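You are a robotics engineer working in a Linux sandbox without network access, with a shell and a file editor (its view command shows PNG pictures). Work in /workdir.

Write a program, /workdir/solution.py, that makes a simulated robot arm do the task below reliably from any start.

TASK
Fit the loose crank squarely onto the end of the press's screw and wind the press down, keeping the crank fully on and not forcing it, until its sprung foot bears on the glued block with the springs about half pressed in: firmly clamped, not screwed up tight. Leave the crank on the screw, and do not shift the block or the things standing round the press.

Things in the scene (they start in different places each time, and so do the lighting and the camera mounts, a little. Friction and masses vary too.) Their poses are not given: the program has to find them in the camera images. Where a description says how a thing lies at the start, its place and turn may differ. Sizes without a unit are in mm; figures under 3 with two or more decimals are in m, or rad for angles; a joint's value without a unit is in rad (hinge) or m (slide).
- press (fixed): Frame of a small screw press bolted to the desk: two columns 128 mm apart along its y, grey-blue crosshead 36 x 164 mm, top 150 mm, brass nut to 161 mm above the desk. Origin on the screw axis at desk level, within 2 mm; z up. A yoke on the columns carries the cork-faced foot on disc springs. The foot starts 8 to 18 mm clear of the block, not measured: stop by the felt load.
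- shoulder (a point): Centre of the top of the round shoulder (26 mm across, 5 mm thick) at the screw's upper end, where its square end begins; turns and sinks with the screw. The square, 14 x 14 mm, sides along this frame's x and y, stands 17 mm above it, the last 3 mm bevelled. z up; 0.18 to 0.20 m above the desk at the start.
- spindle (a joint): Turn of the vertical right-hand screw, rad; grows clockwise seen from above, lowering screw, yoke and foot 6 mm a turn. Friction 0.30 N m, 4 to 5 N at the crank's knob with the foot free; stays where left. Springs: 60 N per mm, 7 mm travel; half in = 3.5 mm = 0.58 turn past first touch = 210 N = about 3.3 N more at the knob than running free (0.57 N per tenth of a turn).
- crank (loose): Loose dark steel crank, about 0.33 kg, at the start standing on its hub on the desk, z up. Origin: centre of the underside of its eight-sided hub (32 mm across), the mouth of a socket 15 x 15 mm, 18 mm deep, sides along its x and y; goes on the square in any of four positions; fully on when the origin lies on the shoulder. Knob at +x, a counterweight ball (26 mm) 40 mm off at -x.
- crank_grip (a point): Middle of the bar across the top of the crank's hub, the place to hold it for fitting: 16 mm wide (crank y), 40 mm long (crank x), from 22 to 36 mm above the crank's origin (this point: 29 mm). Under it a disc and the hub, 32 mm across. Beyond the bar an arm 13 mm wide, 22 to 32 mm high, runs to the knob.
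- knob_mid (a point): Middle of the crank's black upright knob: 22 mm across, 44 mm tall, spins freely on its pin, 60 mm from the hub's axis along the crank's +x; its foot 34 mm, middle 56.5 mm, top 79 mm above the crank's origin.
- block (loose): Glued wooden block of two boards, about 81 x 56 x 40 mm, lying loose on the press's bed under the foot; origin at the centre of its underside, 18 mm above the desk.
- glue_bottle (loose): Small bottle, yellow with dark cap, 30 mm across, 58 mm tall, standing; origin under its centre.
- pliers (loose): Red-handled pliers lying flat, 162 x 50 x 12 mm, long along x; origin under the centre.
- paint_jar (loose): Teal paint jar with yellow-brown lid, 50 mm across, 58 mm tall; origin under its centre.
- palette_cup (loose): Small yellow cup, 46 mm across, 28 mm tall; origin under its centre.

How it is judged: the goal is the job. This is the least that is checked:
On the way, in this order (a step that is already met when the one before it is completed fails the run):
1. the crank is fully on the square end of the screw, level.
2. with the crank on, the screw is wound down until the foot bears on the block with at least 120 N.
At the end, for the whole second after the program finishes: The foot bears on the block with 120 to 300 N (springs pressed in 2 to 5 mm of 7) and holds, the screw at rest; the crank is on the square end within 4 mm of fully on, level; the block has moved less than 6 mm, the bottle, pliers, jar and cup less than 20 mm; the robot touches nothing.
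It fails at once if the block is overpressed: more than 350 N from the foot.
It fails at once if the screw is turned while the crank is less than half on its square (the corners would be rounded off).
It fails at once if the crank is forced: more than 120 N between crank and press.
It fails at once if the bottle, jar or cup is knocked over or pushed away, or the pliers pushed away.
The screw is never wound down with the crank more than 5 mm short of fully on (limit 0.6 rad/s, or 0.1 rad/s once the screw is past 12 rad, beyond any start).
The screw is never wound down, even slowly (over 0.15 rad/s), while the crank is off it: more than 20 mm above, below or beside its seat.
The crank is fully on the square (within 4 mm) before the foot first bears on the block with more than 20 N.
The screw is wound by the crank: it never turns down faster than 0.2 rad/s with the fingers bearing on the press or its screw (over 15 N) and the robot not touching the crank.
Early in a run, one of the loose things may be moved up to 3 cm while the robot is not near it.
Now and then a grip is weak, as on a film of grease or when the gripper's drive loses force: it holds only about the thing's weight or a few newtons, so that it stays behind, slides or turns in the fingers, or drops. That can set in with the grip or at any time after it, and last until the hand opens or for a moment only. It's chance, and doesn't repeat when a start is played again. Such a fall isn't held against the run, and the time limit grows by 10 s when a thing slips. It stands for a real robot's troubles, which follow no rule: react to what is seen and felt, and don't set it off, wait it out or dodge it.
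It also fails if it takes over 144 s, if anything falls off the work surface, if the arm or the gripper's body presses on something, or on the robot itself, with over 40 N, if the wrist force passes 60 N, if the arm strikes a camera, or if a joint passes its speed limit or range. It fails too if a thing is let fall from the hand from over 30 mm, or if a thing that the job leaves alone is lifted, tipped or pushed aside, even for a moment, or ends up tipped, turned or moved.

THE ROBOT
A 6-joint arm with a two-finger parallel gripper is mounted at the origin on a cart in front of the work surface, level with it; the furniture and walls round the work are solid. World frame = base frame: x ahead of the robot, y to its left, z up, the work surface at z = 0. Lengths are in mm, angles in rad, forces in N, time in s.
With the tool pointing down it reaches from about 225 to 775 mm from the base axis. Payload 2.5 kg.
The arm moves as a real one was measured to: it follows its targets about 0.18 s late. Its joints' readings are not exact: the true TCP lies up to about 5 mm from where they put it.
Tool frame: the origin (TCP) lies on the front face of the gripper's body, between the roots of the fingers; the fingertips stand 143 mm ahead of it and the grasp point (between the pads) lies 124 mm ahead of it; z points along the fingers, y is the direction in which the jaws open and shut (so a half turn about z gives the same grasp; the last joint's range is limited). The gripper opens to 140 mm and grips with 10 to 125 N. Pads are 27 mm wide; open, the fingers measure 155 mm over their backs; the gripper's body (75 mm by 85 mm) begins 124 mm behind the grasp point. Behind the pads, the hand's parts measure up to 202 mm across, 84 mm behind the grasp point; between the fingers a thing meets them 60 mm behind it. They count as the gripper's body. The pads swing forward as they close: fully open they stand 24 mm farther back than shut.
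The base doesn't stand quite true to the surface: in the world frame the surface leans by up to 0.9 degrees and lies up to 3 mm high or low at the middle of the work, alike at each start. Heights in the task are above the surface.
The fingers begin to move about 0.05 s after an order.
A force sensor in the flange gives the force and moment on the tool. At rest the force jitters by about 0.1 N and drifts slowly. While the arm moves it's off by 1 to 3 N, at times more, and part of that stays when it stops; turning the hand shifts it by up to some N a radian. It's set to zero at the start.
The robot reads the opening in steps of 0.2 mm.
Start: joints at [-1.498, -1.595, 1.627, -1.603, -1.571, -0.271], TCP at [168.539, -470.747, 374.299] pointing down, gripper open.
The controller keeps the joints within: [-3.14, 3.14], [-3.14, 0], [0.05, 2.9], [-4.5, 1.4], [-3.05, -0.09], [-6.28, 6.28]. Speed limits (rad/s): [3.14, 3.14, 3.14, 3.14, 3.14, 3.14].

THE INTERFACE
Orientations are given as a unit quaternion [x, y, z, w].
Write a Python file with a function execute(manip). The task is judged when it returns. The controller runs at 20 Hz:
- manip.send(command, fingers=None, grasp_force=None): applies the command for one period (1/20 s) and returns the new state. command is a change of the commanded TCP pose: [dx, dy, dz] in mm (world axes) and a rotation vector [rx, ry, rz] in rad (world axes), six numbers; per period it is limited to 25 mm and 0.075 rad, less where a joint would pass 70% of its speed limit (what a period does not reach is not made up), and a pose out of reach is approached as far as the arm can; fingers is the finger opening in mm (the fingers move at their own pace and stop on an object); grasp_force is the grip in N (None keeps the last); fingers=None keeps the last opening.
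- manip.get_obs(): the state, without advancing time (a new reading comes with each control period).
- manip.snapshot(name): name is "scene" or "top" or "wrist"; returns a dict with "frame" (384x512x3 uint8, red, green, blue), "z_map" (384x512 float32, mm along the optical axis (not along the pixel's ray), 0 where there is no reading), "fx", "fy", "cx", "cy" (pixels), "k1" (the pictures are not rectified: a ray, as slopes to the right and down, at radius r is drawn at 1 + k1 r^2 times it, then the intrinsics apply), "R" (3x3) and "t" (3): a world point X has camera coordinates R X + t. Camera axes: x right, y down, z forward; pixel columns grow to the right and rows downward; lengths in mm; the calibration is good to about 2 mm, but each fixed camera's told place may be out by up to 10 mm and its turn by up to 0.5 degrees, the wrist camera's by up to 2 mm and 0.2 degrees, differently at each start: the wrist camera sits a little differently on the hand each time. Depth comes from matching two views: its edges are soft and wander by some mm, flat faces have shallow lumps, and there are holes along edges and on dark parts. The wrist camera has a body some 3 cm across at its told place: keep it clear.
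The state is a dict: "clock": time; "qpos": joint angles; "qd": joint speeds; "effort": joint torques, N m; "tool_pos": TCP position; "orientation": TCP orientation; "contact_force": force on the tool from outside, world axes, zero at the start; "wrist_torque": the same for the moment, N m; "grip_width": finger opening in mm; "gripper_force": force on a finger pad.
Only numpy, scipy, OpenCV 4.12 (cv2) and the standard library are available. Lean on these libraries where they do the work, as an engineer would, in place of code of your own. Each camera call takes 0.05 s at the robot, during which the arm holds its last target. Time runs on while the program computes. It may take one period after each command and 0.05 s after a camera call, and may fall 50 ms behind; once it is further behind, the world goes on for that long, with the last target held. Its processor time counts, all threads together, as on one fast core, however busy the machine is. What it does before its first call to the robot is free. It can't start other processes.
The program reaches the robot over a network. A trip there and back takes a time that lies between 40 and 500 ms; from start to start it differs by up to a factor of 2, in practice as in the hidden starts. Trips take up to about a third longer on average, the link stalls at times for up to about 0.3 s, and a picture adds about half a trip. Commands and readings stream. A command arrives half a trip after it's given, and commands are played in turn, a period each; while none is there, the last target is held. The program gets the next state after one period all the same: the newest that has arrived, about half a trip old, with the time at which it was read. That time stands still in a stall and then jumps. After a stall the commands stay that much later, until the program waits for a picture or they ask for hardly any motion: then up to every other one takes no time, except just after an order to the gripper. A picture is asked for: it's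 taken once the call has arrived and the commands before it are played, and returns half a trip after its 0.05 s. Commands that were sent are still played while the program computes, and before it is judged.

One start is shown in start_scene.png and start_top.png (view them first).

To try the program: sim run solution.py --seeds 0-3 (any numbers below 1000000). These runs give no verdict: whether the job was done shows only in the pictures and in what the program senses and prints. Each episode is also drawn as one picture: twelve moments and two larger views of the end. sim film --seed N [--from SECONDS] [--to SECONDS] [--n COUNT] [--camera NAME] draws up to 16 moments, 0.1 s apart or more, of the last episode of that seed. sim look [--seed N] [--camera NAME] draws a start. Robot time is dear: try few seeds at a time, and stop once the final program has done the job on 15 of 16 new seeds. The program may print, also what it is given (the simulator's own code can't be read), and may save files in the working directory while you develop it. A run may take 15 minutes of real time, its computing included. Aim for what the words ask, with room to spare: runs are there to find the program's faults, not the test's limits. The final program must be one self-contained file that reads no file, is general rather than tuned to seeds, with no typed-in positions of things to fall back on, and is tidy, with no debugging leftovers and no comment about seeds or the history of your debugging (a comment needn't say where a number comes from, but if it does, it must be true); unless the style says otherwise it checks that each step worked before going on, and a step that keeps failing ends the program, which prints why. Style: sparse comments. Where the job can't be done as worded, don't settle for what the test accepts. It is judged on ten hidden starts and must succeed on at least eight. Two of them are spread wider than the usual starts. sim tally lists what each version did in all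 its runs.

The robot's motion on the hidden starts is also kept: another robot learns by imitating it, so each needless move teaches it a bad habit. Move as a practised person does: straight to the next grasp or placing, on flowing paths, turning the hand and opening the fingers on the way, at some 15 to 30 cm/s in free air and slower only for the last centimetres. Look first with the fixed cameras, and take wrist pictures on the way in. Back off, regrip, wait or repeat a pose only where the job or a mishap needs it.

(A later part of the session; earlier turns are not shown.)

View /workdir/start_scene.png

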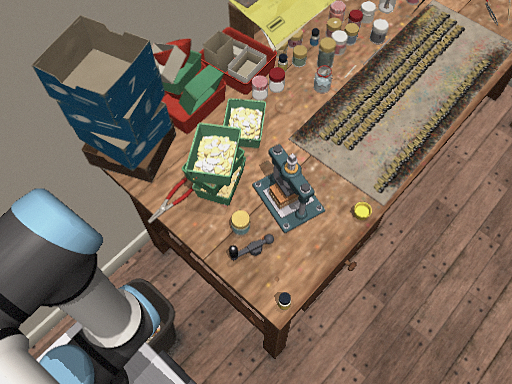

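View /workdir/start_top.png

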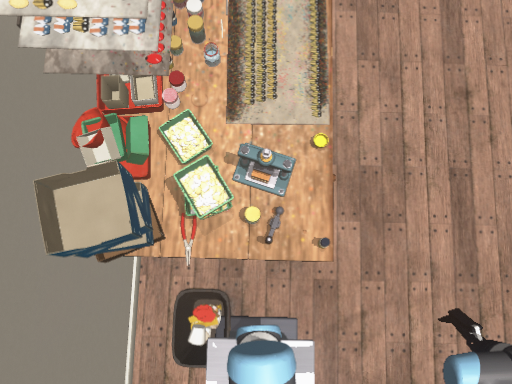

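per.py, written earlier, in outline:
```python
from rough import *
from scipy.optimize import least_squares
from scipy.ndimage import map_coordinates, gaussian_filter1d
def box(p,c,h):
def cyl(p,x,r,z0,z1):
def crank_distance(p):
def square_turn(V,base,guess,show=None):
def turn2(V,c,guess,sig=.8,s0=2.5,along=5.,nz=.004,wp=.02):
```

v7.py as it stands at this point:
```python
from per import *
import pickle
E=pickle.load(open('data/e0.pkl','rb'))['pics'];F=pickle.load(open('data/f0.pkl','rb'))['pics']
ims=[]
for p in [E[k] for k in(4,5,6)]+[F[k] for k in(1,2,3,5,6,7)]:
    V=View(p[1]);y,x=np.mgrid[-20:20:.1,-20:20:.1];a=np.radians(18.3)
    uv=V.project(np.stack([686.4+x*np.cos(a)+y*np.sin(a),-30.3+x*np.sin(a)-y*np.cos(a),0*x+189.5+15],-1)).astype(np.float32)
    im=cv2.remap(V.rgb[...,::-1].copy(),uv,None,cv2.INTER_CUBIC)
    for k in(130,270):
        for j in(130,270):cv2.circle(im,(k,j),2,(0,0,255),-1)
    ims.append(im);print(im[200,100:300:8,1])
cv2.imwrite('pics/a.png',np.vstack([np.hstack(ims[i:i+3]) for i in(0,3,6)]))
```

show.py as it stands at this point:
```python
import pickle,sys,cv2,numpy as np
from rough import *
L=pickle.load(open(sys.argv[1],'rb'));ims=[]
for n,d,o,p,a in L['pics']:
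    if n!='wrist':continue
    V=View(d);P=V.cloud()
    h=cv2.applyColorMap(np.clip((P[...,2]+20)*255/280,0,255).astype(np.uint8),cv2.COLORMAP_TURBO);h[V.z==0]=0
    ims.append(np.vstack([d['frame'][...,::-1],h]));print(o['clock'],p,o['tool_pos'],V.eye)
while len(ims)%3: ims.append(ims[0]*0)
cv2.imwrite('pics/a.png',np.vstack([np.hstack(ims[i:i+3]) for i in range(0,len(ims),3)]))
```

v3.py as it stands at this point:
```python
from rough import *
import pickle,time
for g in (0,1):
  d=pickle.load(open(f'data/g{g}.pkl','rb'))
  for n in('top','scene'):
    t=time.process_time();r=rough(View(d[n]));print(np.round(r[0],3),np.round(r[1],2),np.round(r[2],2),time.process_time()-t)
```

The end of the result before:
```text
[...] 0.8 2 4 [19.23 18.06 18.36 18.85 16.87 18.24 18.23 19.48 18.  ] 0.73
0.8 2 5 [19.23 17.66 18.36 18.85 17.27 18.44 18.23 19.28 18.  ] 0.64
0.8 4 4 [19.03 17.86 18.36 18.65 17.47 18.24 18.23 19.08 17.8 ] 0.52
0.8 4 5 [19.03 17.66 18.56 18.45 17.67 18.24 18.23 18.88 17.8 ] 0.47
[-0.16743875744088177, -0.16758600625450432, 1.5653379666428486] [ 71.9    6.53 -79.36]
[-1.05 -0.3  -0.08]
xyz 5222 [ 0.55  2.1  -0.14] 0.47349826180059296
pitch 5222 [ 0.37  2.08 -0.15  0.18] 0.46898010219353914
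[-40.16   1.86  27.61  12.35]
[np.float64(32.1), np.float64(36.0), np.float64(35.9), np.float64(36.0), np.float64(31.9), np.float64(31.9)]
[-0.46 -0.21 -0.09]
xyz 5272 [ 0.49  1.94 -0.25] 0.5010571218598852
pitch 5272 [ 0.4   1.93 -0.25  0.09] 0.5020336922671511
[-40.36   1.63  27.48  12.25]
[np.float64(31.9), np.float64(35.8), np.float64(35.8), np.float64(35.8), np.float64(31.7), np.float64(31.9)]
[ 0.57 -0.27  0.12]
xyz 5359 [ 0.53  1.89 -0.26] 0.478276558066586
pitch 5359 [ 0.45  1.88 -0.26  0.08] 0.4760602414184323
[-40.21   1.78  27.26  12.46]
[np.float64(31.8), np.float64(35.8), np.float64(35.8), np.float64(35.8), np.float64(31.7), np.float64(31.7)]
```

```bash
cd /workdir; cat > v9.py <<'E'
from per import *
import pickle
np.set_printoptions(precision=2,suppress=True,linewidth=200)
Rm=Rot.from_rotvec([-0.16744,-0.16759,1.56534]).as_matrix();tm=np.array([71.9,6.53,-79.36])
E=pickle.load(open('data/e0.pkl','rb'))['pics'];F=pickle.load(open('data/f0.pkl','rb'))['pics']
def edge(V,Rt,tp,pts,u):
    uv=V.project(tp+pts@Rt.T);I=map_coordinates(V.rgb.astype(float).mean(2),[uv[...,1],uv[...,0]],order=1).mean(0)
    lo,hi=I[:4].mean(),I[-4:].mean();return u[np.argmax(I>(lo+hi)/2)],lo,hi
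for p in E[1:]+F[1:5]+F[8:]:
    V=View(p[1]);Rt=V.R.T@Rm.T;tp=V.eye-Rt@tm;w=p[2]['grip_width'];z=143-99.88+100*np.sqrt(1-(w/200-.049)**2)
    u=np.arange(-4.5,4.51,.1);out=[]
    for s in(-1,1):
        a,b=np.meshgrid(u,np.linspace(-1,1,5))
        out+=[edge(V,Rt,tp,np.stack([13.5+a,s*(w/2+3.7)+b+1.5,0*a+z],-1),u),edge(V,Rt,tp,np.stack([5+b*3,s*(w/2-a),0*a+z],-1),u)]
    print(w,np.array(out).ravel())
im=F[4][1]['frame'][185:265,170:340,::-1];cv2.imwrite('pics/a.png',cv2.resize((255*(im/255)**.5).astype(np.uint8),None,fx=7,fy=7,interpolation=cv2.INTER_CUBIC))
E
python3 v9.py
```

View /workdir/pics/a.png

```text
49.95 [  0.3   18.56 159.5    1.6   17.95 136.92   0.1   17.85 102.25  -2.    18.31  59.19]
49.95 [  0.3   18.7  152.96   1.6   17.8  142.83   0.1   18.89 104.35  -1.8   18.47  57.13]
49.95 [  0.2   19.42 173.18   1.6   18.42 162.1    0.4   17.11 148.07  -2.    18.3  140.38]
49.95 [  0.2   13.66 158.46   1.6   13.91 111.51   0.5   11.66 139.35  -1.7   12.31 146.62]
49.95 [ -0.    14.77 179.25   1.5   13.84 214.51   0.4   14.06 129.6   -1.8   15.12 125.89]
15.975 [  0.6   15.88 156.91   1.6   15.28 136.23   0.4   15.36 148.17  -1.9   15.   128.75]
44.1 [  0.4   13.46 146.04   1.7   13.57 142.45   0.5   12.96 138.28  -1.8   14.31 143.27]
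44.1 [  0.2   16.05 146.07   1.6   14.71 105.27   0.3   15.64 104.63  -1.8   14.69 185.69]
44.1 [  0.4   15.38 170.71   1.7   15.55 138.44   0.5   16.52 134.32  -1.8   15.69 144.32]
44.1 [  0.4   19.13 193.92   1.7   17.97 144.32   0.5   18.43 158.99  -2.3   18.74  81.5 ]
44.1 [ -0.1   13.17 159.44   1.5   14.45 127.49   0.4   14.35 119.53  -1.7   13.66 128.54]
```

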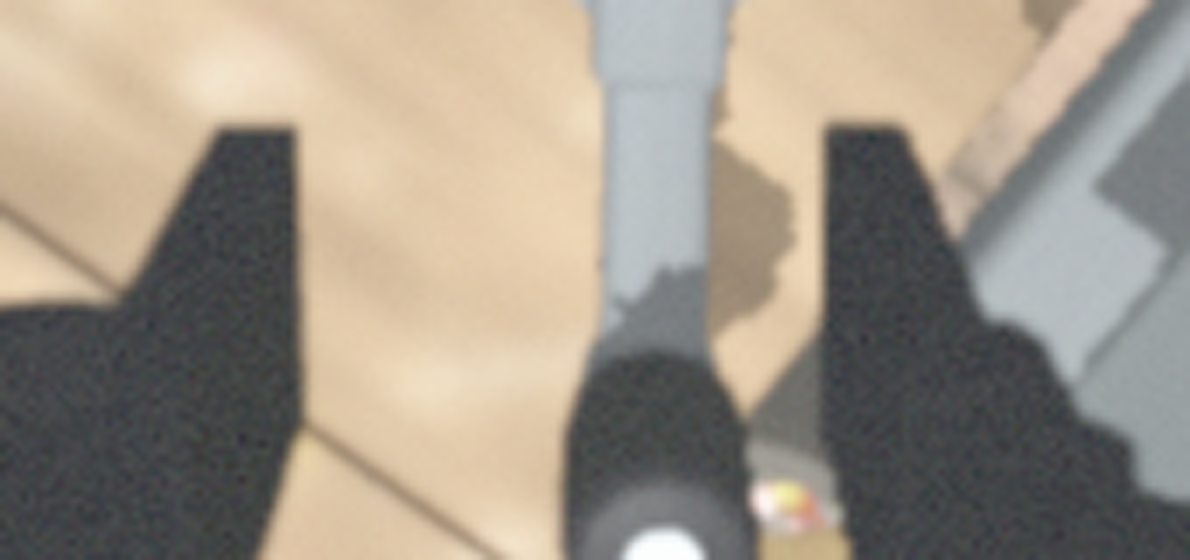

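```bash
cd /workdir; cat > solution.py <<'E'
"""Fit the loose crank onto the press's screw and wind until the springs are half pressed in."""
from collections import deque, namedtuple

import cv2
import numpy as np
from scipy.interpolate import BPoly
from scipy.ndimage import map_coordinates, median_filter
from scipy.optimize import least_squares
from scipy.signal.windows import tukey
from scipy.spatial.transform import Rotation as Rot

DT = 0.05
X, Y, Z = np.eye(3)

# Hand and wrist camera, in the tool frame.
TIP = 143.0
PAD_HALF_WIDTH = 13.5
MOUNT_ROT = Rot.from_rotvec([-0.16744, -0.16759, 1.56534])
MOUNT_POS = np.array([71.9, 6.53, -79.36])
MOMENT_ARM = 0.336  # m from the pads' contact to the point the wrist moment refers to

# Crank and screw.
KNOB_RADIUS = 60.0
SQUARE_HEIGHT = 17.0
SINK = 6.0 / (2 * np.pi)  # mm per rad
HALF_IN = 3.5 / SINK      # rad past first touch
LOAD_SLOPE = 0.9          # N at the knob per rad past first touch
MOST_WINDING = 27.0       # rad

# TCP heights: above the crank's origin for the grips, above the desk for travel.
BAR_GRIP = TIP + 25.0
KNOB_GRIP = TIP + 40.0
TRAVEL = BAR_GRIP + 232.0
BAR_OPENING, KNOB_OPENING = 36.0, 44.0
BAR_FORCE, KNOB_FORCE = 60.0, 30.0
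WIND_SPEED, WIND_ACCEL = 2.0, 5.0  # rad/s, rad/s^2

CELL = 4.0
WORK_CENTRE, WORK_REACH = np.array([530.0, 0.0, 0.0]), 340.0

Pose = namedtuple("Pose", "pos rot")


class Mishap(Exception):
    """A step did not work and may be tried again."""


class GiveUp(Exception):
    """The job cannot go on."""


def wrap(angle, period=2 * np.pi):
    return (angle + period / 2) % period - period / 2


def about_z(angle):
    return Rot.from_rotvec(Z * angle)


def bearing(vector):
    return np.arctan2(vector[1], vector[0])


def heading(rot):
    return bearing(rot.apply(X))


def compose(a, b):
    return Pose(a.pos + a.rot.apply(b.pos), a.rot * b.rot)


def inverse(pose):
    return Pose(-pose.rot.inv().apply(pose.pos), pose.rot.inv())


def local(pose, points):
    return (points - pose.pos) @ pose.rot.as_matrix()


# ---------------------------------------------------------------- vision

class View:
    """One picture with its calibration and point cloud."""

    def __init__(self, shot):
        self.rgb = shot["frame"].astype(np.float32)
        self.grey = self.rgb.mean(2)
        self.R = np.asarray(shot["R"])
        self.eye = -self.R.T @ np.asarray(shot["t"])
        self.focal = np.float32([shot["fx"], shot["fy"]])
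        self.centre = np.float32([shot["cx"], shot["cy"]])
        self.k1 = float(shot["k1"])
        depth = shot["z_map"]
        rows, cols = np.indices(depth.shape, dtype=np.float32)
        u, v = (cols - self.centre[0]) / self.focal[0], (rows - self.centre[1]) / self.focal[1]
        radius2, scale = u * u + v * v, 1.0
        for _ in range(4):
            scale = 1 / (1 + self.k1 * radius2 * scale * scale)
        self.rays = np.dstack([u * scale, v * scale, np.ones_like(u)]) @ self.R.astype(np.float32)
        self.points = self.eye + self.rays * depth[..., None]
        self.valid = depth > 0
        rot = Rot.from_matrix(self.R.T) * MOUNT_ROT.inv()
        self.hand = Pose(self.eye - rot.apply(MOUNT_POS), rot)

    def shift(self, offset):
        self.eye = self.eye + offset
        self.points += offset

    def sample(self, points):
        seen = (points - self.eye) @ self.R.T
        slope = seen[..., :2] / seen[..., 2:]
        uv = slope * (1 + self.k1 * (slope ** 2).sum(-1, keepdims=True)) * self.focal + self.centre
        return map_coordinates(self.grey, [uv[..., 1], uv[..., 0]], order=1)

    def colourless(self):
        red, green, blue = np.moveaxis(self.rgb, -1, 0)
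        return self.valid & (abs(red - blue) < 0.16 * green + 7) & (abs(green - blue) < 0.12 * green + 6)


class Desk:
    """The work surface's plane as one picture shows it."""

    def __init__(self, view):
        p = view.points[::4, ::4][view.valid[::4, ::4]]
        p = p[(abs(p - WORK_CENTRE) < [270, 300, 24]).all(1)]
        if len(p) < 200:
            raise GiveUp("the desk is not in view")
        for _ in range(6):
            design = np.c_[p[:, :2], np.ones(len(p))]
            plane = np.linalg.lstsq(design, p[:, 2], rcond=None)[0]
            error = abs(p[:, 2] - design @ plane)
            p = p[error < 3.2 * np.median(error)]
        norm = np.linalg.norm([*plane[:2], 1])
        self.up = np.array([*-plane[:2], 1]) / norm
        self.offset = plane[2] / norm
        self.level = Rot.from_rotvec(np.cross(Z, self.up))

    def height(self, points):
        return points @ self.up - self.offset

    def above(self, point, height):
        return point + self.up * (height - self.height(point))

    def upright(self, yaw):
        return self.level * about_z(yaw)

    def downward(self, yaw):
        return self.upright(yaw) * Rot.from_rotvec(X * np.pi)


def camera_error(view, opening):
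    """How far the wrist picture misplaces the fingertips, in the tool frame."""
    tip = TIP - 100 * (1 - np.sqrt(1 - (opening / 200 - 0.049) ** 2))
    across, along = np.meshgrid(np.arange(-4.5, 4.55, 0.1), np.linspace(-1, 1, 5))

    def edge(x, y):
        probe = np.stack([x, y, np.full_like(x, tip)], -1)
        profile = view.sample(view.hand.pos + probe @ view.hand.rot.as_matrix().T).mean(0)
        dark, light = profile[:4].mean(), profile[-4:].mean()
        return across[0, np.argmax(profile > (dark + light) / 2)] if light > 1.5 * dark + 8 else None

    def mean(found):
        return np.mean(found) if found else 0.0

    inner = [(s, edge(5 + 3 * along, s * (opening / 2 - across))) for s in (-1, 1)]
    dy = mean([-s * e for s, e in inner if e is not None])
    front = [edge(PAD_HALF_WIDTH + across, dy + s * (opening / 2 + 3.5) + along) for s in (-1, 1)]
    return np.clip([mean([e for e in front if e is not None]), dy, 0.0], -3, 3)


def crank_distance(p):
    """Signed distance from points in the crank's frame to its surface."""
    x, y, z = p.T

    def solid(*gaps):
        return np.sqrt(sum(np.maximum(g, 0) ** 2 for g in gaps)) + np.minimum(np.maximum.reduce(gaps), 0)

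    return np.minimum.reduce([
        solid(np.hypot(x, y) - 16.3, abs(z - 11) - 11),
        solid(abs(x) - 20, abs(y) - 8, abs(z - 29) - 7),
        solid(abs(x - 12) - 52, abs(y) - 6.5, abs(z - 27) - 5),
        solid(np.hypot(x - KNOB_RADIUS, y) - 11, abs(z - 56.5) - 22.5),
        np.sqrt((x + 40) ** 2 + y ** 2 + (z - 27) ** 2) - 13])


def thin(points, count):
    return points[::1 + len(points) // count]


def fit_crank(points, guess, axes):
    """Refine a crank pose, turning it only about the given axes of its own; returns pose and score."""
    axes = np.array(axes) / 50

    def posed(v):
        return compose(guess, Pose(v[:3], Rot.from_rotvec(v[3:] @ axes)))

    v = np.zeros(3 + len(axes))
    for reach, scale in ((14, 3.0), (5, 1.0)):
        near = thin(points[abs(crank_distance(local(posed(v), points))) < reach], 900)
        if len(near) < 40:
            return guess, 0.0
        v = least_squares(lambda w: crank_distance(local(posed(w), near)), v,
                          loss="cauchy", f_scale=scale, max_nfev=12, ftol=1e-3).x
    p = local(posed(v), points)
    gap = abs(crank_distance(p))
    on = gap < 2.5
    both_ends = min((on & (p[:, 0] < -28)).sum(), (on & (p[:, 0] > 28)).sum()) > 0.02 * on.sum()
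    return posed(v), both_ends * on.sum() / max((gap < 16).sum(), 1)


def best_guess(points, guesses):
    few = thin(points, 400)
    return max(guesses, key=lambda g: np.maximum(6 - abs(crank_distance(local(g, few))), 0).sum())


def contrast(inside, around):
    around = around & ~inside
    return inside / inside.sum() - around / around.sum()


def templates(shape, turns, reach):
    x, y = np.mgrid[-reach:reach + 1:CELL, -reach:reach + 1:CELL]
    return [(a, np.dstack(shape(x * np.cos(a) + y * np.sin(a), y * np.cos(a) - x * np.sin(a))).astype(np.float32))
            for a in np.radians(turns)]


def crosshead_shape(x, y):
    head = (abs(x) < 18) & (abs(y) < 82)
    return contrast(head, (abs(x) < 50) & (abs(y) < 108)), head / head.sum()


def standing_shape(x, y):
    gap = crank_distance(np.c_[x.ravel(), y.ravel(), np.full(x.size, 22.0)]).reshape(x.shape)
    knob = np.hypot(x - KNOB_RADIUS, y) < 11
    body = (gap < 1.5) | knob
    return contrast(body, gap < 15), 0.4 * contrast(knob, body & (x < 30))


CROSSHEAD = templates(crosshead_shape, range(-90, 90, 7), 120)
STANDING = templates(standing_shape, range(0, 360, 9), 88)


def match(layers, shapes, centre, reach):
    """Best place and turn of a two-layer template in a plan view of two sets of points."""
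    margin = len(shapes[0][1]) // 2
    size = 2 * (int(reach / CELL) + margin) + 1
    plan = np.zeros((size, size, 2), np.float32)
    for k, points in enumerate(layers):
        cells = np.round((points[:, :2] - centre[:2]) / CELL).astype(int) + size // 2
        cells = cells[((cells >= 0) & (cells < size)).all(1)]
        plan[cells[:, 0], cells[:, 1], k] = 1
    found = []
    for turn, shape in shapes:
        _, score, _, (col, row) = cv2.minMaxLoc(cv2.matchTemplate(plan, shape, cv2.TM_CCORR))
        found.append((score, turn, row, col))
    score, turn, row, col = max(found)
    return score, centre + CELL * np.array([row + margin - size // 2, col + margin - size // 2, 0]), turn


def find_press(view, desk):
    height = desk.height(view.points)
    red, green, blue = np.moveaxis(view.rgb, -1, 0)
    high = view.valid & (height > 120) & (height < 230)
    paint = high & (height < 175) & (blue > 1.12 * red) & (blue > 0.93 * green)
    score, pos, turn = match([view.points[high], view.points[paint]], CROSSHEAD, WORK_CENTRE + 70 * X, 260)
    return Pose(desk.above(pos, 0), desk.upright(turn)) if score > 0.75 else None


def loose_steel(view, desk, press):
    """Colourless points low over the desk and outside the press."""
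    points = view.points[view.colourless()]
    height = desk.height(points)
    in_press = (abs(local(press, points)[:, :2]) < [50, 85]).all(1)
    points = points[(height > 7) & (height < 90) & ~in_press]
    return points[abs(local(view.hand, points)[:, 2] - TIP / 2) > TIP / 2 + 6]


def spot_standing(points, desk, centre, reach):
    score, pos, turn = match([points, points[desk.height(points) > 48]], STANDING, centre, reach)
    return Pose(desk.above(pos, 0), desk.upright(turn)) if score > 0.5 else None


def measure_held(view, expected):
    """The crank's pose in the tool frame; between flat pads it can only slide and pitch."""
    p = local(view.hand, view.points[view.valid])
    x, y = abs(p[:, 0]), abs(p[:, 1])
    p = p[(p[:, 2] > 50) & (p[:, 2] < 195) & (x < 95) & (y < np.where(x > 27, 14, 4.5))]
    if len(p) < 100:
        raise Mishap("the crank is not seen in the hand")
    pinch = Pose(Z * (TIP - 5), Rot.identity())
    relative = compose(inverse(pinch), expected)
    guesses = [compose(Pose(pinch.pos + shift * X - drop * Z, Rot.from_rotvec(Y * pitch)), relative)
               for pitch in np.radians(range(-48, 49, 8)) for shift in (-8, 0, 8) for drop in (0, -6)]
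    held, score = fit_crank(p, best_guess(p, guesses), [Y])
    if score < 0.6:
        raise Mishap("the crank's place in the hand is unclear")
    return held


def square_turn(view, middle, guess):
    """The square's turn, from the commonest edge direction along its four bevels."""
    step = 0.25
    y, x = np.mgrid[-12:12.01:step, -12:12.01:step]
    patch = view.sample(middle + np.dstack([x, y, 0 * x]) @ about_z(guess).as_matrix().T)
    gy, gx = np.gradient(cv2.GaussianBlur(np.log(patch + 5), (0, 0), 0.5 / step), step)
    sides = [(abs(abs(r) - 6.7) < 2.6) & (abs(s) < 5) for r, s in ((x, y), (y, x))]
    normal, tangent = np.r_[gx[sides[0]], gy[sides[1]]], np.r_[gy[sides[0]], -gx[sides[1]]]
    angle, strength = wrap(np.arctan2(tangent, normal), np.pi), np.hypot(normal, tangent) + 1e-6
    spread = np.hypot(np.radians(4), 0.002 / strength)
    weight = strength ** 2 / (strength ** 2 + 0.02 ** 2) / spread
    turns = np.radians(np.arange(-15, 15.1, 0.2))
    votes = (weight * np.exp(-0.5 * ((angle - turns[:, None]) / spread) ** 2)).sum(1)
    return guess + turns[votes.argmax()]


def measure_screw(view, desk, near):
    """Pose of the screw's shoulder, from a wrist picture taken nearly overhead."""
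    height = desk.height(view.points)
    zone = view.valid & (height < 226) & (np.hypot(*np.moveaxis(view.points - near, -1, 0)[:2]) < 48)

    def outline(floor, plane):
        mask = cv2.morphologyEx((zone & (height > floor)).astype(np.uint8), cv2.MORPH_OPEN, np.ones((3, 3)))
        contours = cv2.findContours(mask, cv2.RETR_EXTERNAL, cv2.CHAIN_APPROX_SIMPLE)[0]
        if not contours:
            raise Mishap("the screw is not in view")
        filled = np.zeros_like(mask)
        cv2.fillConvexPoly(filled, cv2.convexHull(max(contours, key=cv2.contourArea)), 1)
        rays = view.rays[filled > 0]
        return view.eye + rays * ((plane - desk.height(view.eye)) / (rays @ desk.up))[:, None], filled > 0

    heights = height[outline(172, 190)[1] & zone]
    top = np.median(heights[heights > np.percentile(heights, 88) - 4])
    square, _ = outline(top - SQUARE_HEIGHT / 2, top - 3)
    disc, _ = outline(top - SQUARE_HEIGHT - 9, top - SQUARE_HEIGHT - 2)
    side, diameter = np.sqrt(6 * square[:, :2].var(0).sum()), np.sqrt(8 * disc[:, :2].var(0).sum())
    apart = np.linalg.norm((square.mean(0) - disc.mean(0))[:2])
    if abs(side - 14) > 2.5 or abs(diameter - 26) > 3.5 or apart > 2.5:
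        raise Mishap("the screw's end is not seen clearly")
    middle = desk.above((square.mean(0) + disc.mean(0)) / 2, top - 2)
    spokes = (square - square.mean(0))[:, :2] @ [1, 1j]
    turn = square_turn(view, middle, np.angle(-(spokes ** 4).sum()) / 4)
    return Pose(desk.above(middle, top - SQUARE_HEIGHT), desk.upright(turn))


def measure_on_screw(view, desk, seat):
    """The crank's pose if it sits on or over the screw's end, else None."""
    p = view.points[view.valid]
    p = p[(abs(p - seat - 55 * Z) < [85, 85, 50]).all(1)]
    p = p[local(view.hand, p)[:, 2] > TIP + 8]
    if len(p) < 100:
        return None
    guesses = [Pose(seat + lift * desk.up, desk.upright(turn))
               for turn in np.radians(range(0, 360, 8)) for lift in (0, 8, 16)]
    crank, score = fit_crank(p, best_guess(p, guesses), [X, Y, Z])
    return crank if score > 0.55 else None


class LoadGauge:
    """Finds first touch as the knee in the knob's load over the screw's turn."""

    def __init__(self):
        self.samples = []
        self.touch = None
        self.extra = 0.0

    def forget_after(self, turn):
        self.samples = [s for s in self.samples if s[0] < turn]

    def add(self, turn, load):
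        if self.samples and turn < self.samples[-1][0] + 0.02:
            return
        self.samples.append((turn, load))
        turns, loads = np.array(self.samples).T
        knees = np.arange(max(turns[0] + 5.5, turn - 6.5), turn - 0.1, 0.05)
        if not len(knees):
            return
        # Running free, the reading is a constant plus a once-a-turn swing from the sensor's offset.
        free = np.linalg.qr(np.c_[np.ones_like(turns), np.cos(turns), np.sin(turns)])[0]
        columns = np.c_[median_filter(loads, 5, mode="nearest"), np.maximum(turns[:, None] - knees, 0)]
        columns -= free @ (free.T @ columns)
        rest, ramps = columns[:, :1], columns[:, 1:]
        prior = 0.3
        slopes = ((ramps * rest).sum(0) + prior * LOAD_SLOPE) / ((ramps ** 2).sum(0) + prior)
        best = np.argmin(((rest - ramps * slopes) ** 2).sum(0) + prior * (slopes - LOAD_SLOPE) ** 2)
        self.extra = slopes[best] * (turn - knees[best])
        self.touch = knees[best] if self.extra > 0.6 and slopes[best] > 0.45 else None


# ---------------------------------------------------------------- motion

class Arm:
    """Streams poses to the robot and keeps the newest readings."""

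    def __init__(self, manip):
        self.manip = manip
        self.state = manip.get_obs()
        self.pos, self.rot = self.measured()
        self.recent = deque([self.state], maxlen=6)
        self.velocity = np.zeros(3)

    @property
    def width(self):
        return self.state["grip_width"]

    def measured(self):
        return Pose(np.array(self.state["tool_pos"], float), Rot.from_quat(self.state["orientation"]))

    def mean(self, key):
        return np.mean([state[key] for state in self.recent], axis=0)

    def step(self, pos, rot, fingers=None, force=None):
        self.state = self.manip.send(np.r_[pos - self.pos, (rot * self.rot.inv()).as_rotvec()], fingers, force)
        self.recent.append(self.state)
        self.velocity = pos - self.pos
        self.pos, self.rot = pos, rot

    def hold(self, periods, fingers=None, force=None):
        for _ in range(periods):
            self.step(self.pos, self.rot, fingers, force)

    def brake(self):
        for _ in range(4):
            self.step(self.pos + 0.55 * self.velocity, self.rot)

    def glide(self, controls, rot=None, speed=260.0, turning=(0.0, 0.9), fingers=None, watch=None):
        """Follow a Bezier curve to the last control point, turning during the given share of the time."""
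        curve = BPoly(np.array([self.pos, *controls])[:, None], [0, 1])(np.linspace(0, 1, 100))
        length = np.r_[0, np.cumsum(np.linalg.norm(np.diff(curve, axis=0), axis=1))]
        start = self.rot
        turn = np.zeros(3) if rot is None else (rot * start.inv()).as_rotvec()
        ramp = min(0.55, 0.25 + length[-1] / 300)
        duration = max(length[-1] / speed + ramp, np.linalg.norm(turn) / 1.05 / np.ptp(turning))
        count = int(duration / DT) + 1
        travel = np.cumsum(tukey(count + 2, min(1, 2 * ramp / duration))[1:-1])
        swing = np.cumsum(tukey(100, 0.5))
        swing = np.interp(np.arange(1, count + 1) / count, np.linspace(*turning, 100), swing / swing[-1])
        for s, share in zip(travel / travel[-1] * length[-1], swing):
            pos = np.array([np.interp(s, length, axis) for axis in curve.T])
            self.step(pos, Rot.from_rotvec(turn * share) * start, fingers)
            fingers = None
            if watch:
                watch()

    def close(self, force):
        """Close the fingers and wait until they are felt to stop; returns the opening."""
        before = self.width
        self.hold(1, 0.0, force)
        for _ in range(40):
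            self.hold(1)
            past = [s for s in self.recent if s["clock"] < self.state["clock"] - 0.06]
            if past and self.width < before - 2 and abs(past[-1]["grip_width"] - self.width) < 0.5:
                break
        return self.width


# ---------------------------------------------------------------- the job

class Job:
    def __init__(self, manip):
        self.manip = manip
        self.arm = Arm(manip)
        self.camera_error = np.zeros(3)
        self.desk = self.press = self.shoulder = None
        self.gauge = LoadGauge()
        self.turned = 0.0
        self.zero_turn = 0.0

    def run(self):
        crank = self.fit_crank_on(self.survey())
        self.wind_down(crank)

    def wrist_view(self, calibrate_at=None):
        view = View(self.manip.snapshot("wrist"))
        if calibrate_at:
            self.camera_error = camera_error(view, calibrate_at)
        view.shift(-view.hand.rot.apply(self.camera_error))
        return view

    def survey(self):
        """Rough places of the press and the crank from the fixed cameras."""
        for name in ("top", "scene"):
            view = View(self.manip.snapshot(name))
            self.desk = Desk(view)
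            self.press = self.press or find_press(view, self.desk)
            if self.press:
                crank = spot_standing(loose_steel(view, self.desk, self.press), self.desk, WORK_CENTRE, WORK_REACH)
                if crank:
                    return crank
        raise GiveUp("the fixed cameras do not show the " + ("crank" if self.press else "press"))

    def fit_crank_on(self, crank):
        for _ in range(5):
            try:
                crank = self.approach(crank)
                return self.place(self.pick(crank))
            except Mishap as mishap:
                print("mishap:", mishap)
                raise GiveUp("todo")
        raise GiveUp("the crank could not be fitted")

    def grip_rot(self, crank):
        """Of the two grips on the bar, the one that has the wrist camera facing the press."""
        toward = bearing(self.press.pos - crank.pos)
        return self.desk.downward(toward + wrap(heading(crank.rot) - toward, np.pi))

    def approach(self, crank):
        """Fly to just over the crank and measure it with the wrist camera."""
        arm = self.arm
        goal = crank.pos + self.desk.up * (BAR_GRIP + 85)
        over = self.desk.above(goal, TRAVEL)
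        arm.glide([arm.pos + 0.65 * (over - arm.pos), over, goal], self.grip_rot(crank), 280, fingers=BAR_OPENING)
        view = self.wrist_view(calibrate_at=BAR_OPENING)
        self.desk = Desk(view)
        points = loose_steel(view, self.desk, self.press)
        guess = spot_standing(points, self.desk, crank.pos, 64)
        crank, score = fit_crank(points, guess, [Z]) if guess else (None, 0.0)
        print("crank", crank.pos.round(1), np.degrees(heading(crank.rot)).round(1), round(score, 2), self.camera_error)
        if score < 0.6:
            raise Mishap("the crank is not where it was seen")
        return crank

    def pick(self, crank):
        """Grip the bar; returns the crank's pose in the tool frame."""
        arm, up = self.arm, self.desk.up
        yaw = heading(arm.rot)
        rot = self.desk.downward(yaw + wrap(heading(crank.rot) - yaw, np.pi))
        goal = crank.pos + up * BAR_GRIP
        arm.glide([goal + up * 70, goal + up * 55, goal], rot, 170, turning=(0.0, 0.6))
        arm.hold(2)
        if not 9 < arm.close(BAR_FORCE) < 19:
            raise Mishap(f"the fingers closed to {arm.width:.0f} mm, not on the bar")
        return compose(inverse(Pose(goal, rot)), crank)

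    def check_held(self):
        if self.arm.width < 5:
            raise Mishap("the crank slipped out of the fingers")

    def place(self, held):
        """Carry the crank to the screw and push it home; returns its pose there."""
        arm, desk = self.arm, self.desk
        knob_in_view = held.rot.apply(X)[0] > 0
        clear_sight = np.array([96.0, 24.0, 0.0] if knob_in_view else [84.0, 6.0, 0.0])
        yaw = heading(arm.rot)
        aside = wrap(bearing(self.press.pos - arm.pos) - bearing(arm.rot.apply(clear_sight)))
        yaw += aside - np.clip(aside, -0.6, 0.6)
        for _ in range(4):
            rot = desk.downward(yaw)
            screw = self.shoulder.pos if self.shoulder else self.press.pos
            goal, over = desk.above(screw - rot.apply(clear_sight), TRAVEL), desk.above(arm.pos, TRAVEL)
            arm.glide([arm.pos + 0.75 * (over - arm.pos), over + 0.25 * (goal - over), goal], rot,
                      turning=(0.4, 1.0), watch=self.check_held)
            arm.hold(2)
            view = self.wrist_view()
            self.check_held()
            old = held
            held = measure_held(view, held)
            self.shoulder = measure_screw(view, desk, screw)
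            print("held", old.pos.round(2), held.pos.round(2), np.degrees((held.rot * old.rot.inv()).as_rotvec()).round(2), "screw", self.shoulder.pos.round(1), np.degrees(heading(self.shoulder.rot)).round(1), (self.shoulder.pos - screw).round(1))
            now = heading(rot * held.rot)
            seated = Pose(self.shoulder.pos, desk.upright(now + wrap(heading(self.shoulder.rot) - now, np.pi / 2)))
            hand = self.push_home(compose(seated, inverse(held)))
            if hand:
                return compose(hand, held)
            print("mishap: the socket did not go onto the square")
            yaw = heading(arm.rot)
        raise GiveUp("the socket keeps missing the square")

    def push_home(self, hand):
        """Lower the socket over the square by feel; returns the hand's seated pose, or None if blocked."""
        arm, up = self.arm, self.desk.up
        home, lift = hand.pos, SQUARE_HEIGHT + 3
        over = home + up * max((arm.pos - home) @ up, lift + 12)
        arm.glide([over, over, home + up * lift], hand.rot, 170, turning=(0.0, 0.75), watch=self.check_held)
        free_force, free_moment = arm.mean("contact_force"), arm.mean("wrist_torque")
        for _ in range(200):
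            self.check_held()
            felt = (arm.measured().pos - home) @ up
            if felt > SQUARE_HEIGHT + 1.5:
                free_force, free_moment = arm.mean("contact_force"), arm.mean("wrist_torque")
            push = (arm.state["contact_force"] - free_force) @ up
            if felt < 3 and push > 5:
                print("seat", round(felt, 2), (home - hand.pos).round(2))
                return Pose(home + up * felt, hand.rot)
            if push > 13 or felt < -4:
                break
            if 3 < felt < SQUARE_HEIGHT:
                side = np.cross(up, arm.state["wrist_torque"] - free_moment) / MOMENT_ARM
                home = home + 0.012 * (side - np.clip(side, -0.6, 0.6))
            # The readings come late, so never run far ahead of them where the socket may butt.
            entered = felt < SQUARE_HEIGHT - 4
            floor = min(felt - 1.5, -0.5) if entered else min(felt - 2.8, SQUARE_HEIGHT - 1.8)
            speed = np.clip(5 * lift, 6, 22) if entered else 7
            lift = min(lift, max(lift - speed * DT, floor))
            arm.step(home + up * lift, hand.rot)
        arm.glide([home + up * (SQUARE_HEIGHT + 10)], speed=100, watch=self.check_held)
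        return None

    def seat(self):
        return self.shoulder.pos - self.desk.up * SINK * self.turned

    def is_seated(self, crank):
        tilt = np.arccos(min(crank.rot.apply(Z) @ self.desk.up, 1.0))
        return np.linalg.norm(crank.pos - self.seat()) < 3.5 and tilt < np.radians(6)

    def let_go_and_look(self):
        """Open, rise clear of the knob and look at the screw's end."""
        arm, up = self.arm, self.desk.up
        if arm.width > 5:
            arm.hold(5, KNOB_OPENING)
        rot = self.desk.downward(heading(arm.rot))
        goal = self.seat() + up * (TIP + 105) - rot.apply(60 * X)
        over = arm.pos + up * max((goal - arm.pos) @ up, 0)
        arm.glide([over, over, goal], rot, 200, turning=(0.4, 1.0))
        return measure_on_screw(self.wrist_view(), self.desk, self.seat())

    def wind_down(self, crank):
        arm = self.arm
        self.zero_turn = heading(crank.rot)
        arm.hold(4, KNOB_OPENING)
        for _ in range(5):
            try:
                self.take_knob(crank)
                self.wind()
                wound = True
            except Mishap as mishap:
                print("mishap:", mishap)
                wound = False
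            crank = self.let_go_and_look()
            if crank is None or not self.is_seated(crank):
                raise GiveUp("the crank is no longer fully on the screw")
            print("seen", (crank.pos - self.seat()).round(1), wrap(self.zero_turn - heading(crank.rot) - self.turned))
            self.turned += wrap(self.zero_turn - heading(crank.rot) - self.turned)
            if wound and self.turned > self.gauge.touch + HALF_IN - 0.8:
                print(f"clamped {(self.turned - self.gauge.touch) / (2 * np.pi):.2f} turn past first touch, "
                      f"{self.gauge.extra:.1f} N more at the knob than running free")
                return
        raise GiveUp("the knob keeps slipping out of the fingers")

    def spoke(self, turn):
        return self.desk.upright(self.zero_turn - turn).apply(X)

    def take_knob(self, crank):
        arm, up = self.arm, self.desk.up
        goal = crank.pos + self.spoke(self.turned) * KNOB_RADIUS + up * KNOB_GRIP
        rot = self.desk.downward(heading(arm.rot))
        above = (arm.pos - goal) @ up
        controls = [goal + up * above] * 2 if above > 40 else [(arm.pos + goal - up * above) / 2]
        arm.glide([*controls, goal], rot, 170, fingers=KNOB_OPENING)
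        arm.hold(2)

    def wind(self):
        """Grip the knob and circle it clockwise until the springs are half in."""
        arm, up, gauge = self.arm, self.desk.up, self.gauge
        if not 18 < arm.close(KNOB_FORCE) < 25:
            raise Mishap(f"the fingers closed to {arm.width:.0f} mm, not on the knob")
        grip, free_force = arm.width, arm.mean("contact_force")
        first = order = felt = self.turned
        centre = arm.pos - self.spoke(first) * KNOB_RADIUS + up * SINK * first
        radius, speed, trouble, slack = KNOB_RADIUS, 0.0, None, 0.0
        for _ in range(800):
            offset = arm.measured().pos - centre
            advance = wrap(np.arctan2(offset @ self.spoke(felt + np.pi / 2), offset @ self.spoke(felt)))
            felt += advance
            spoke, moment = self.spoke(felt), arm.state["wrist_torque"]
            load = moment @ spoke / MOMENT_ARM
            outward = moment @ np.cross(spoke, up) / MOMENT_ARM
            upward = (arm.state["contact_force"] - free_force) @ up
            if not trouble:
                slack = slack + advance if load < 2 else 0.0
                if abs(arm.width - grip) > 2.5 or slack > 0.6:
                    trouble = "the knob slipped in the fingers"
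                    self.turned = max(first, felt - 0.3)
                    gauge.forget_after(felt - 0.7)
                elif max(abs(outward), abs(upward), load) > 20:
                    trouble = "the crank binds"
                    gauge.forget_after(felt - 0.7)
                else:
                    self.turned = felt
                    if felt > first + 0.45 and not slack:
                        gauge.add(felt, load)
                    # Give way to steady side loads, so that the circle settles on the screw's axis.
                    centre = centre + advance * (0.05 * outward * spoke + 0.04 * (upward - np.clip(upward, -1, 5)) * up)
                    radius += advance * 0.04 * outward
            goal = MOST_WINDING if gauge.touch is None else gauge.touch + HALF_IN
            room = 0.0 if trouble else max(min(goal, felt + 3.0) - order, 0.0)
            wanted = min(WIND_SPEED, np.sqrt(1.6 * WIND_ACCEL * room), room / DT) if speed or room > 0.25 else 0.0
            speed = np.clip(wanted, speed - (2 if trouble else 1) * WIND_ACCEL * DT, speed + WIND_ACCEL * DT)
            if speed < 1e-3:
                speed = 0.0
                if trouble:
                    raise Mishap(trouble)
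                if order - felt < 0.08:
                    break
            order += speed * DT
            arm.step(centre + self.spoke(order) * radius - up * SINK * order, arm.rot)
        if gauge.touch is None:
            arm.hold(5, KNOB_OPENING)
            raise GiveUp("the foot was never felt to touch the block")


def execute(manip):
    try:
        Job(manip).run()
    except GiveUp as reason:
        print("stopped:", reason)
E
cat > dev.py <<'E'
import pickle, os, traceback, time
import numpy as np
NS={'__name__':'sol'}
exec(compile(open('/workdir/solution.py').read(),'solution.py','exec'),NS)
class Rec:
    def __init__(s,m): s.m=m;s.L={'pics':[],'log':[],'marks':[]};s.hook=None
    def get_obs(s): return s.m.get_obs()
    def send(s,c,f=None,g=None):
        if s.hook: c,f,g=s.hook(s,c,f,g)
        o=s.m.send(c,f,g);s.L['log'].append((np.r_[c,-1 if f is None else f],o));return o
    def snapshot(s,n):
        d=s.m.snapshot(n);s.L['pics'].append((n,d,s.m.get_obs(),len(s.L['log']),0));return d
def run(m,hook=None):
    r=Rec(m);r.hook=hook;J=NS['Job']
    for n in('approach','pick','place','push_home','wind_down','take_knob','wind','let_go_and_look','search','stand_up'):
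        if hasattr(J,n):
            def mk(n,f):
                def w(self,*a,**k):
                    r.job=self;r.L['marks'].append((n,len(r.L['log'])));return f(self,*a,**k)
                return w
            setattr(J,n,mk(n,getattr(J,n)))
    try: NS['execute'](r)
    except Exception: print(traceback.format_exc())
    i=0
    while os.path.exists(f'/workdir/data/d{i}.pkl'): i+=1
    if hasattr(r,'job'): r.L['gauge']=(r.job.gauge.samples,r.job.gauge.touch)
    pickle.dump(r.L,open(f'/workdir/data/d{i}.pkl','wb'));print('saved',i,[(n,round(r.L['log'][min(k,len(r.L['log'])-1)][1]['clock'],1)) for n,k in r.L['marks']])
def execute(m): run(m)
E
cat > t1.py <<'E'
from solution import *
import pickle,time
np.set_printoptions(precision=2,suppress=True,linewidth=200)
for g in(0,1):
  d=pickle.load(open(f'data/g{g}.pkl','rb'))
  for n in('top','scene'):
    t=time.process_time();V=View(d[n]);D=Desk(V);t1=time.process_time();p=find_press(V,D);t2=time.process_time();c=spot_standing(loose_steel(V,D,p),D,WORK_CENTRE,WORK_REACH)
    print(p.pos,heading(p.rot),c.pos,heading(c.rot),t1-t,t2-t1,time.process_time()-t2)
F=pickle.load(open('data/f0.pkl','rb'))['pics'];E=pickle.load(open('data/e0.pkl','rb'))['pics']
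p=Pose(np.array([686,-26,0.]),about_z(-.31))
t=time.process_time();V=View(F[4][1]);e=camera_error(V,44);D=Desk(V);pts=loose_steel(V,D,p);g=spot_standing(pts,D,np.array([443,-26,0.]),64);c,s=fit_crank(pts,g,[Z]);print(e,c.pos,np.degrees(heading(c.rot)),s,time.process_time()-t)
for q in E[4:7]+[F[k] for k in(1,2,3,5,6,7)]:
    V=View(q[1]);t=time.process_time()
    try: s=measure_screw(V,D,p.pos);print(s.pos,np.degrees(heading(s.rot)),time.process_time()-t)
    except Mishap as m: print(m)
for k in(5,6,7):
    V=View(F[k][1]);V.shift(-V.hand.rot.apply(e));t=time.process_time();h=measure_held(V,Pose(Z*168,Rot.from_rotvec(Y*np.pi)));print(h.pos,h.rot.apply(X),time.process_time()-t)
V=View(F[8][1]);t=time.process_time();c=measure_on_screw(V,D,np.array([686.5,-30.5,174]));print(c.pos,c.rot.as_euler('xyz',degrees=True),time.process_time()-t)
L=pickle.load(open('data/f0.pkl','rb'));M=L['marks'];cen,e,n=L['cen'];G=LoadGauge();th=0
for _,o in L['log'][M['wind']:M['open']]:
    d=o['tool_pos']-cen;th+=wrap(np.arctan2(-d@n,d@e)-th)
    if th>.45:G.add(th,o['wrist_torque']@(e*np.cos(th)-n*np.sin(th))/.336)
    if th>6: print((round(th,1),G.touch and round(G.touch,2),round(G.extra,2)).__repr__().replace('np.float64',''),end=' ')
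E
OMP_NUM_THREADS=1 python3 t1.py
```

```text
[692.   -24.01   1.13] -0.3490416606543174 [446.   -28.02   1.47] 2.199138858377593 0.021290207000000005 0.049140676999999966 0.08629521700000009
[676.01 -32.11   6.8 ] -0.3490130818067768 [434.01 -28.12   7.35] 2.1991697002546005 0.017691982999999967 0.04825932799999999 0.08536997499999999
[671.97  -3.93  -6.23] 0.26180749014000465 [ 433.97 -127.93   -6.55] -2.356219925031766 0.009975736999999985 0.047275307000000044 0.08567376599999998
[683.99  -7.93  -6.28] 0.26178870753797134 [ 445.99 -135.91   -7.49] -2.356229484502099 0.008633446000000045 0.05089531000000003 0.09079148899999989
[0.45 2.   0.  ] [442.78 -44.9   -2.38] 126.68466746857841 0.9802994483845547 0.05867599499999998
[686.75 -30.32 189.18] 18.68872074332713 0.008158315000000194
[686.25 -30.7  188.87] 18.251115659130505 0.006635217000000138
[686.45 -30.5  189.37] 18.79938650951451 0.006583274000000028
[686.48 -30.24 189.32] 18.402916967401996 0.006554793999999919
[686.99 -31.47 188.67] 17.99324667937301 0.0066415340000001155
[686.01 -30.03 189.58] 18.84254923397378 0.006790174000000038
[686.33 -29.7  189.51] 18.502416909937196 0.006623213999999988
[686.69 -31.21 188.65] 19.150264721069153 0.006792363999999829
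[686.64 -30.81 188.8 ] 17.66546475824469 0.0067754069999999
[ -0.93  -0.07 168.18] [-1.  0.  0.] 0.019379945000000065
[ -0.91  -0.12 168.3 ] [-1.  0.  0.] 0.018775304000000048
[ -0.9   -0.27 168.34] [-1.  0.  0.] 0.016901242999999955
[684.94 -30.   174.8 ] [  0.81  -0.18 -67.9 ] 0.02659383999999987
((6.0), None, 0.0) ((6.1), None, 0.0) ((6.2), None, (0.16)) ((6.2), None, (0.23)) ((6.3), None, (0.28)) ((6.4), None, (0.29)) ((6.4), None, (0.28)) ((6.5), None, (0.3)) ((6.6), None, (0.3)) ((6.7), None, (0.3)) ((6.8), None, (0.29)) ((6.9), None, (0.1)) ((6.9), None, (0.11)) ((7.0), None, (0.11)) ((7.0), None, (0.09)) ((7.1), None, (0.11)) ((7.2), None, (0.1)) ((7.3), None, (0.12)) ((7.3), None, (0.1)) ((7.4), None, (0.09)) ((7.4), None, (0.11)) ((7.5), None, (0.1)) ((7.6), None, (0.12)) ((7.6), None, (0.12)) ((7.7), None, (0.1)) ((7.8), None, (0.13)) ((7.9), None, (0.1)) ((8.0), None, (0.13)) ((8.1), None, (0.1)) ((8.1), None, (0.12)) ((8.2), None, (0.11)) ((8.3), None, (0.13)) ((8.4), None, (0.15)) ((8.5), None, (0.14)) ((8.6), None, (0.2)) ((8.6), None, (0.19)) ((8.7), None, (0.17)) ((8.8), None, (0.16)) ((8.9), None, (0.23)) ((8.9), None, (0.18)) ((9.0), None, (0.2)) ((9.1), None, (0.19)) ((9.1), None, (0.17)) ((9.2), None, (0.14)) ((9.2), None, (0.13)) ((9.4), None, (0.1)) ((9.5), None, (0.12)) ((9.5), None, (0.09)) ((9.5), None, (0.09)) ((9.6), None, (0.09)) ((9.6), None, (0.12)) ((9.7), None, (0.1)) ((9.9), None, (0.1)) ((10.0), None, (0.12)) ((10.0), None, (0.11)) ((10.1), None, (0.1)) ((10.2), None, (0.12)) ((10.2), None, (0.1)) ((10.3), None, (0.1)) ((10.4), None, (0.12)) ((10.4), None, (0.1)) ((10.6), None, (0.11)) ((10.6), None, (0.1)) ((10.7), None, (0.11)) ((10.8), None, (0.1)) ((10.8), None, (0.09)) ((10.9), None, (0.11)) ((11.0), None, (0.1)) ((11.0), None, (0.1)) ((11.0), None, (0.1)) ((11.1), None, (0.09)) ((11.2), None, (0.1)) ((11.4), None, (0.1)) ((11.5), None, (0.11)) ((11.5), None, (0.09)) ((11.6), None, (0.11)) ((11.7), None, (0.09)) ((11.8), None,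 (0.1)) ((11.8), None, (0.12)) ((11.9), None, (0.09)) ((11.9), None, (0.12)) ((12.0), None, (0.14)) ((12.1), None, (0.12)) ((12.1), None, (0.16)) ((12.2), None, (0.12)) ((12.2), None, (0.18)) ((12.3), None, (0.23)) ((12.4), None, (0.34)) ((12.5), None, (0.41)) ((12.6), None, (0.49)) ((12.7), None, (0.52)) ((12.7), None, (0.6)) ((12.8), (12.06), (0.68)) ((13.0), (12.06), (0.81)) ((13.0), (12.04), (0.86)) ((13.1), (12.01), (0.91)) ((13.2), (12.04), (0.97)) ((13.3), (12.01), (1.02)) ((13.3), (12.0), (1.02)) ((13.4), (12.01), (1.05)) ((13.4), (11.98), (1.11)) ((13.5), (12.0), (1.17)) ((13.6), (12.0), (1.24)) ((13.7), (11.97), (1.27)) ((13.7), (11.99), (1.35)) ((13.8), (11.98), (1.41)) ((13.9), (12.0), (1.47)) ((14.0), (11.98), (1.52)) ((14.1), (12.0), (1.58)) ((14.1), (11.98), (1.63)) ((14.2), (12.0), (1.7)) ((14.3), (11.98), (1.76)) ((14.4), (12.0), (1.83)) ((14.4), (12.03), (1.9)) ((14.5), (12.03), (1.95)) ((14.6), (12.0), (2.02)) ((14.6), (12.03), (2.09)) ((14.7), (12.05), (2.17)) ((14.8), (12.04), (2.26)) ((14.9), (12.07), (2.34)) ((14.9), (12.09), (2.42)) ((15.0), (12.07), (2.49)) ((15.1), (12.09), (2.57)) ((15.2), (12.12), (2.65)) ((15.2), (12.1), (2.67)) ((15.3), (12.11), (2.74)) ((15.3), (12.13), (2.82)) ((15.4), (12.11), (2.88)) ((15.5), (12.1), (2.99)) ((15.6), (12.07), (3.02)) ((15.7), (12.09), (3.06)) ((15.7), (12.07), (3.1)) ((15.7), (12.1), (3.12)) ((15.8), (12.1), (3.12)) ((15.8), (12.07), (3.13)) ((15.8), (12.07), (3.13)) ((15.8), (12.07), (3.13)) ((15.8), (12.07), (3.13)) ((15.8), (12.07), (3.13)) ((15.8), (12.07), (3.13)) ((15.8), (12.07), (3.13)) ((15.8), (12.07), (3.13)) ((15.8), (12.07), (3.13)) ((15.8), (12.07), (3.13))
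```

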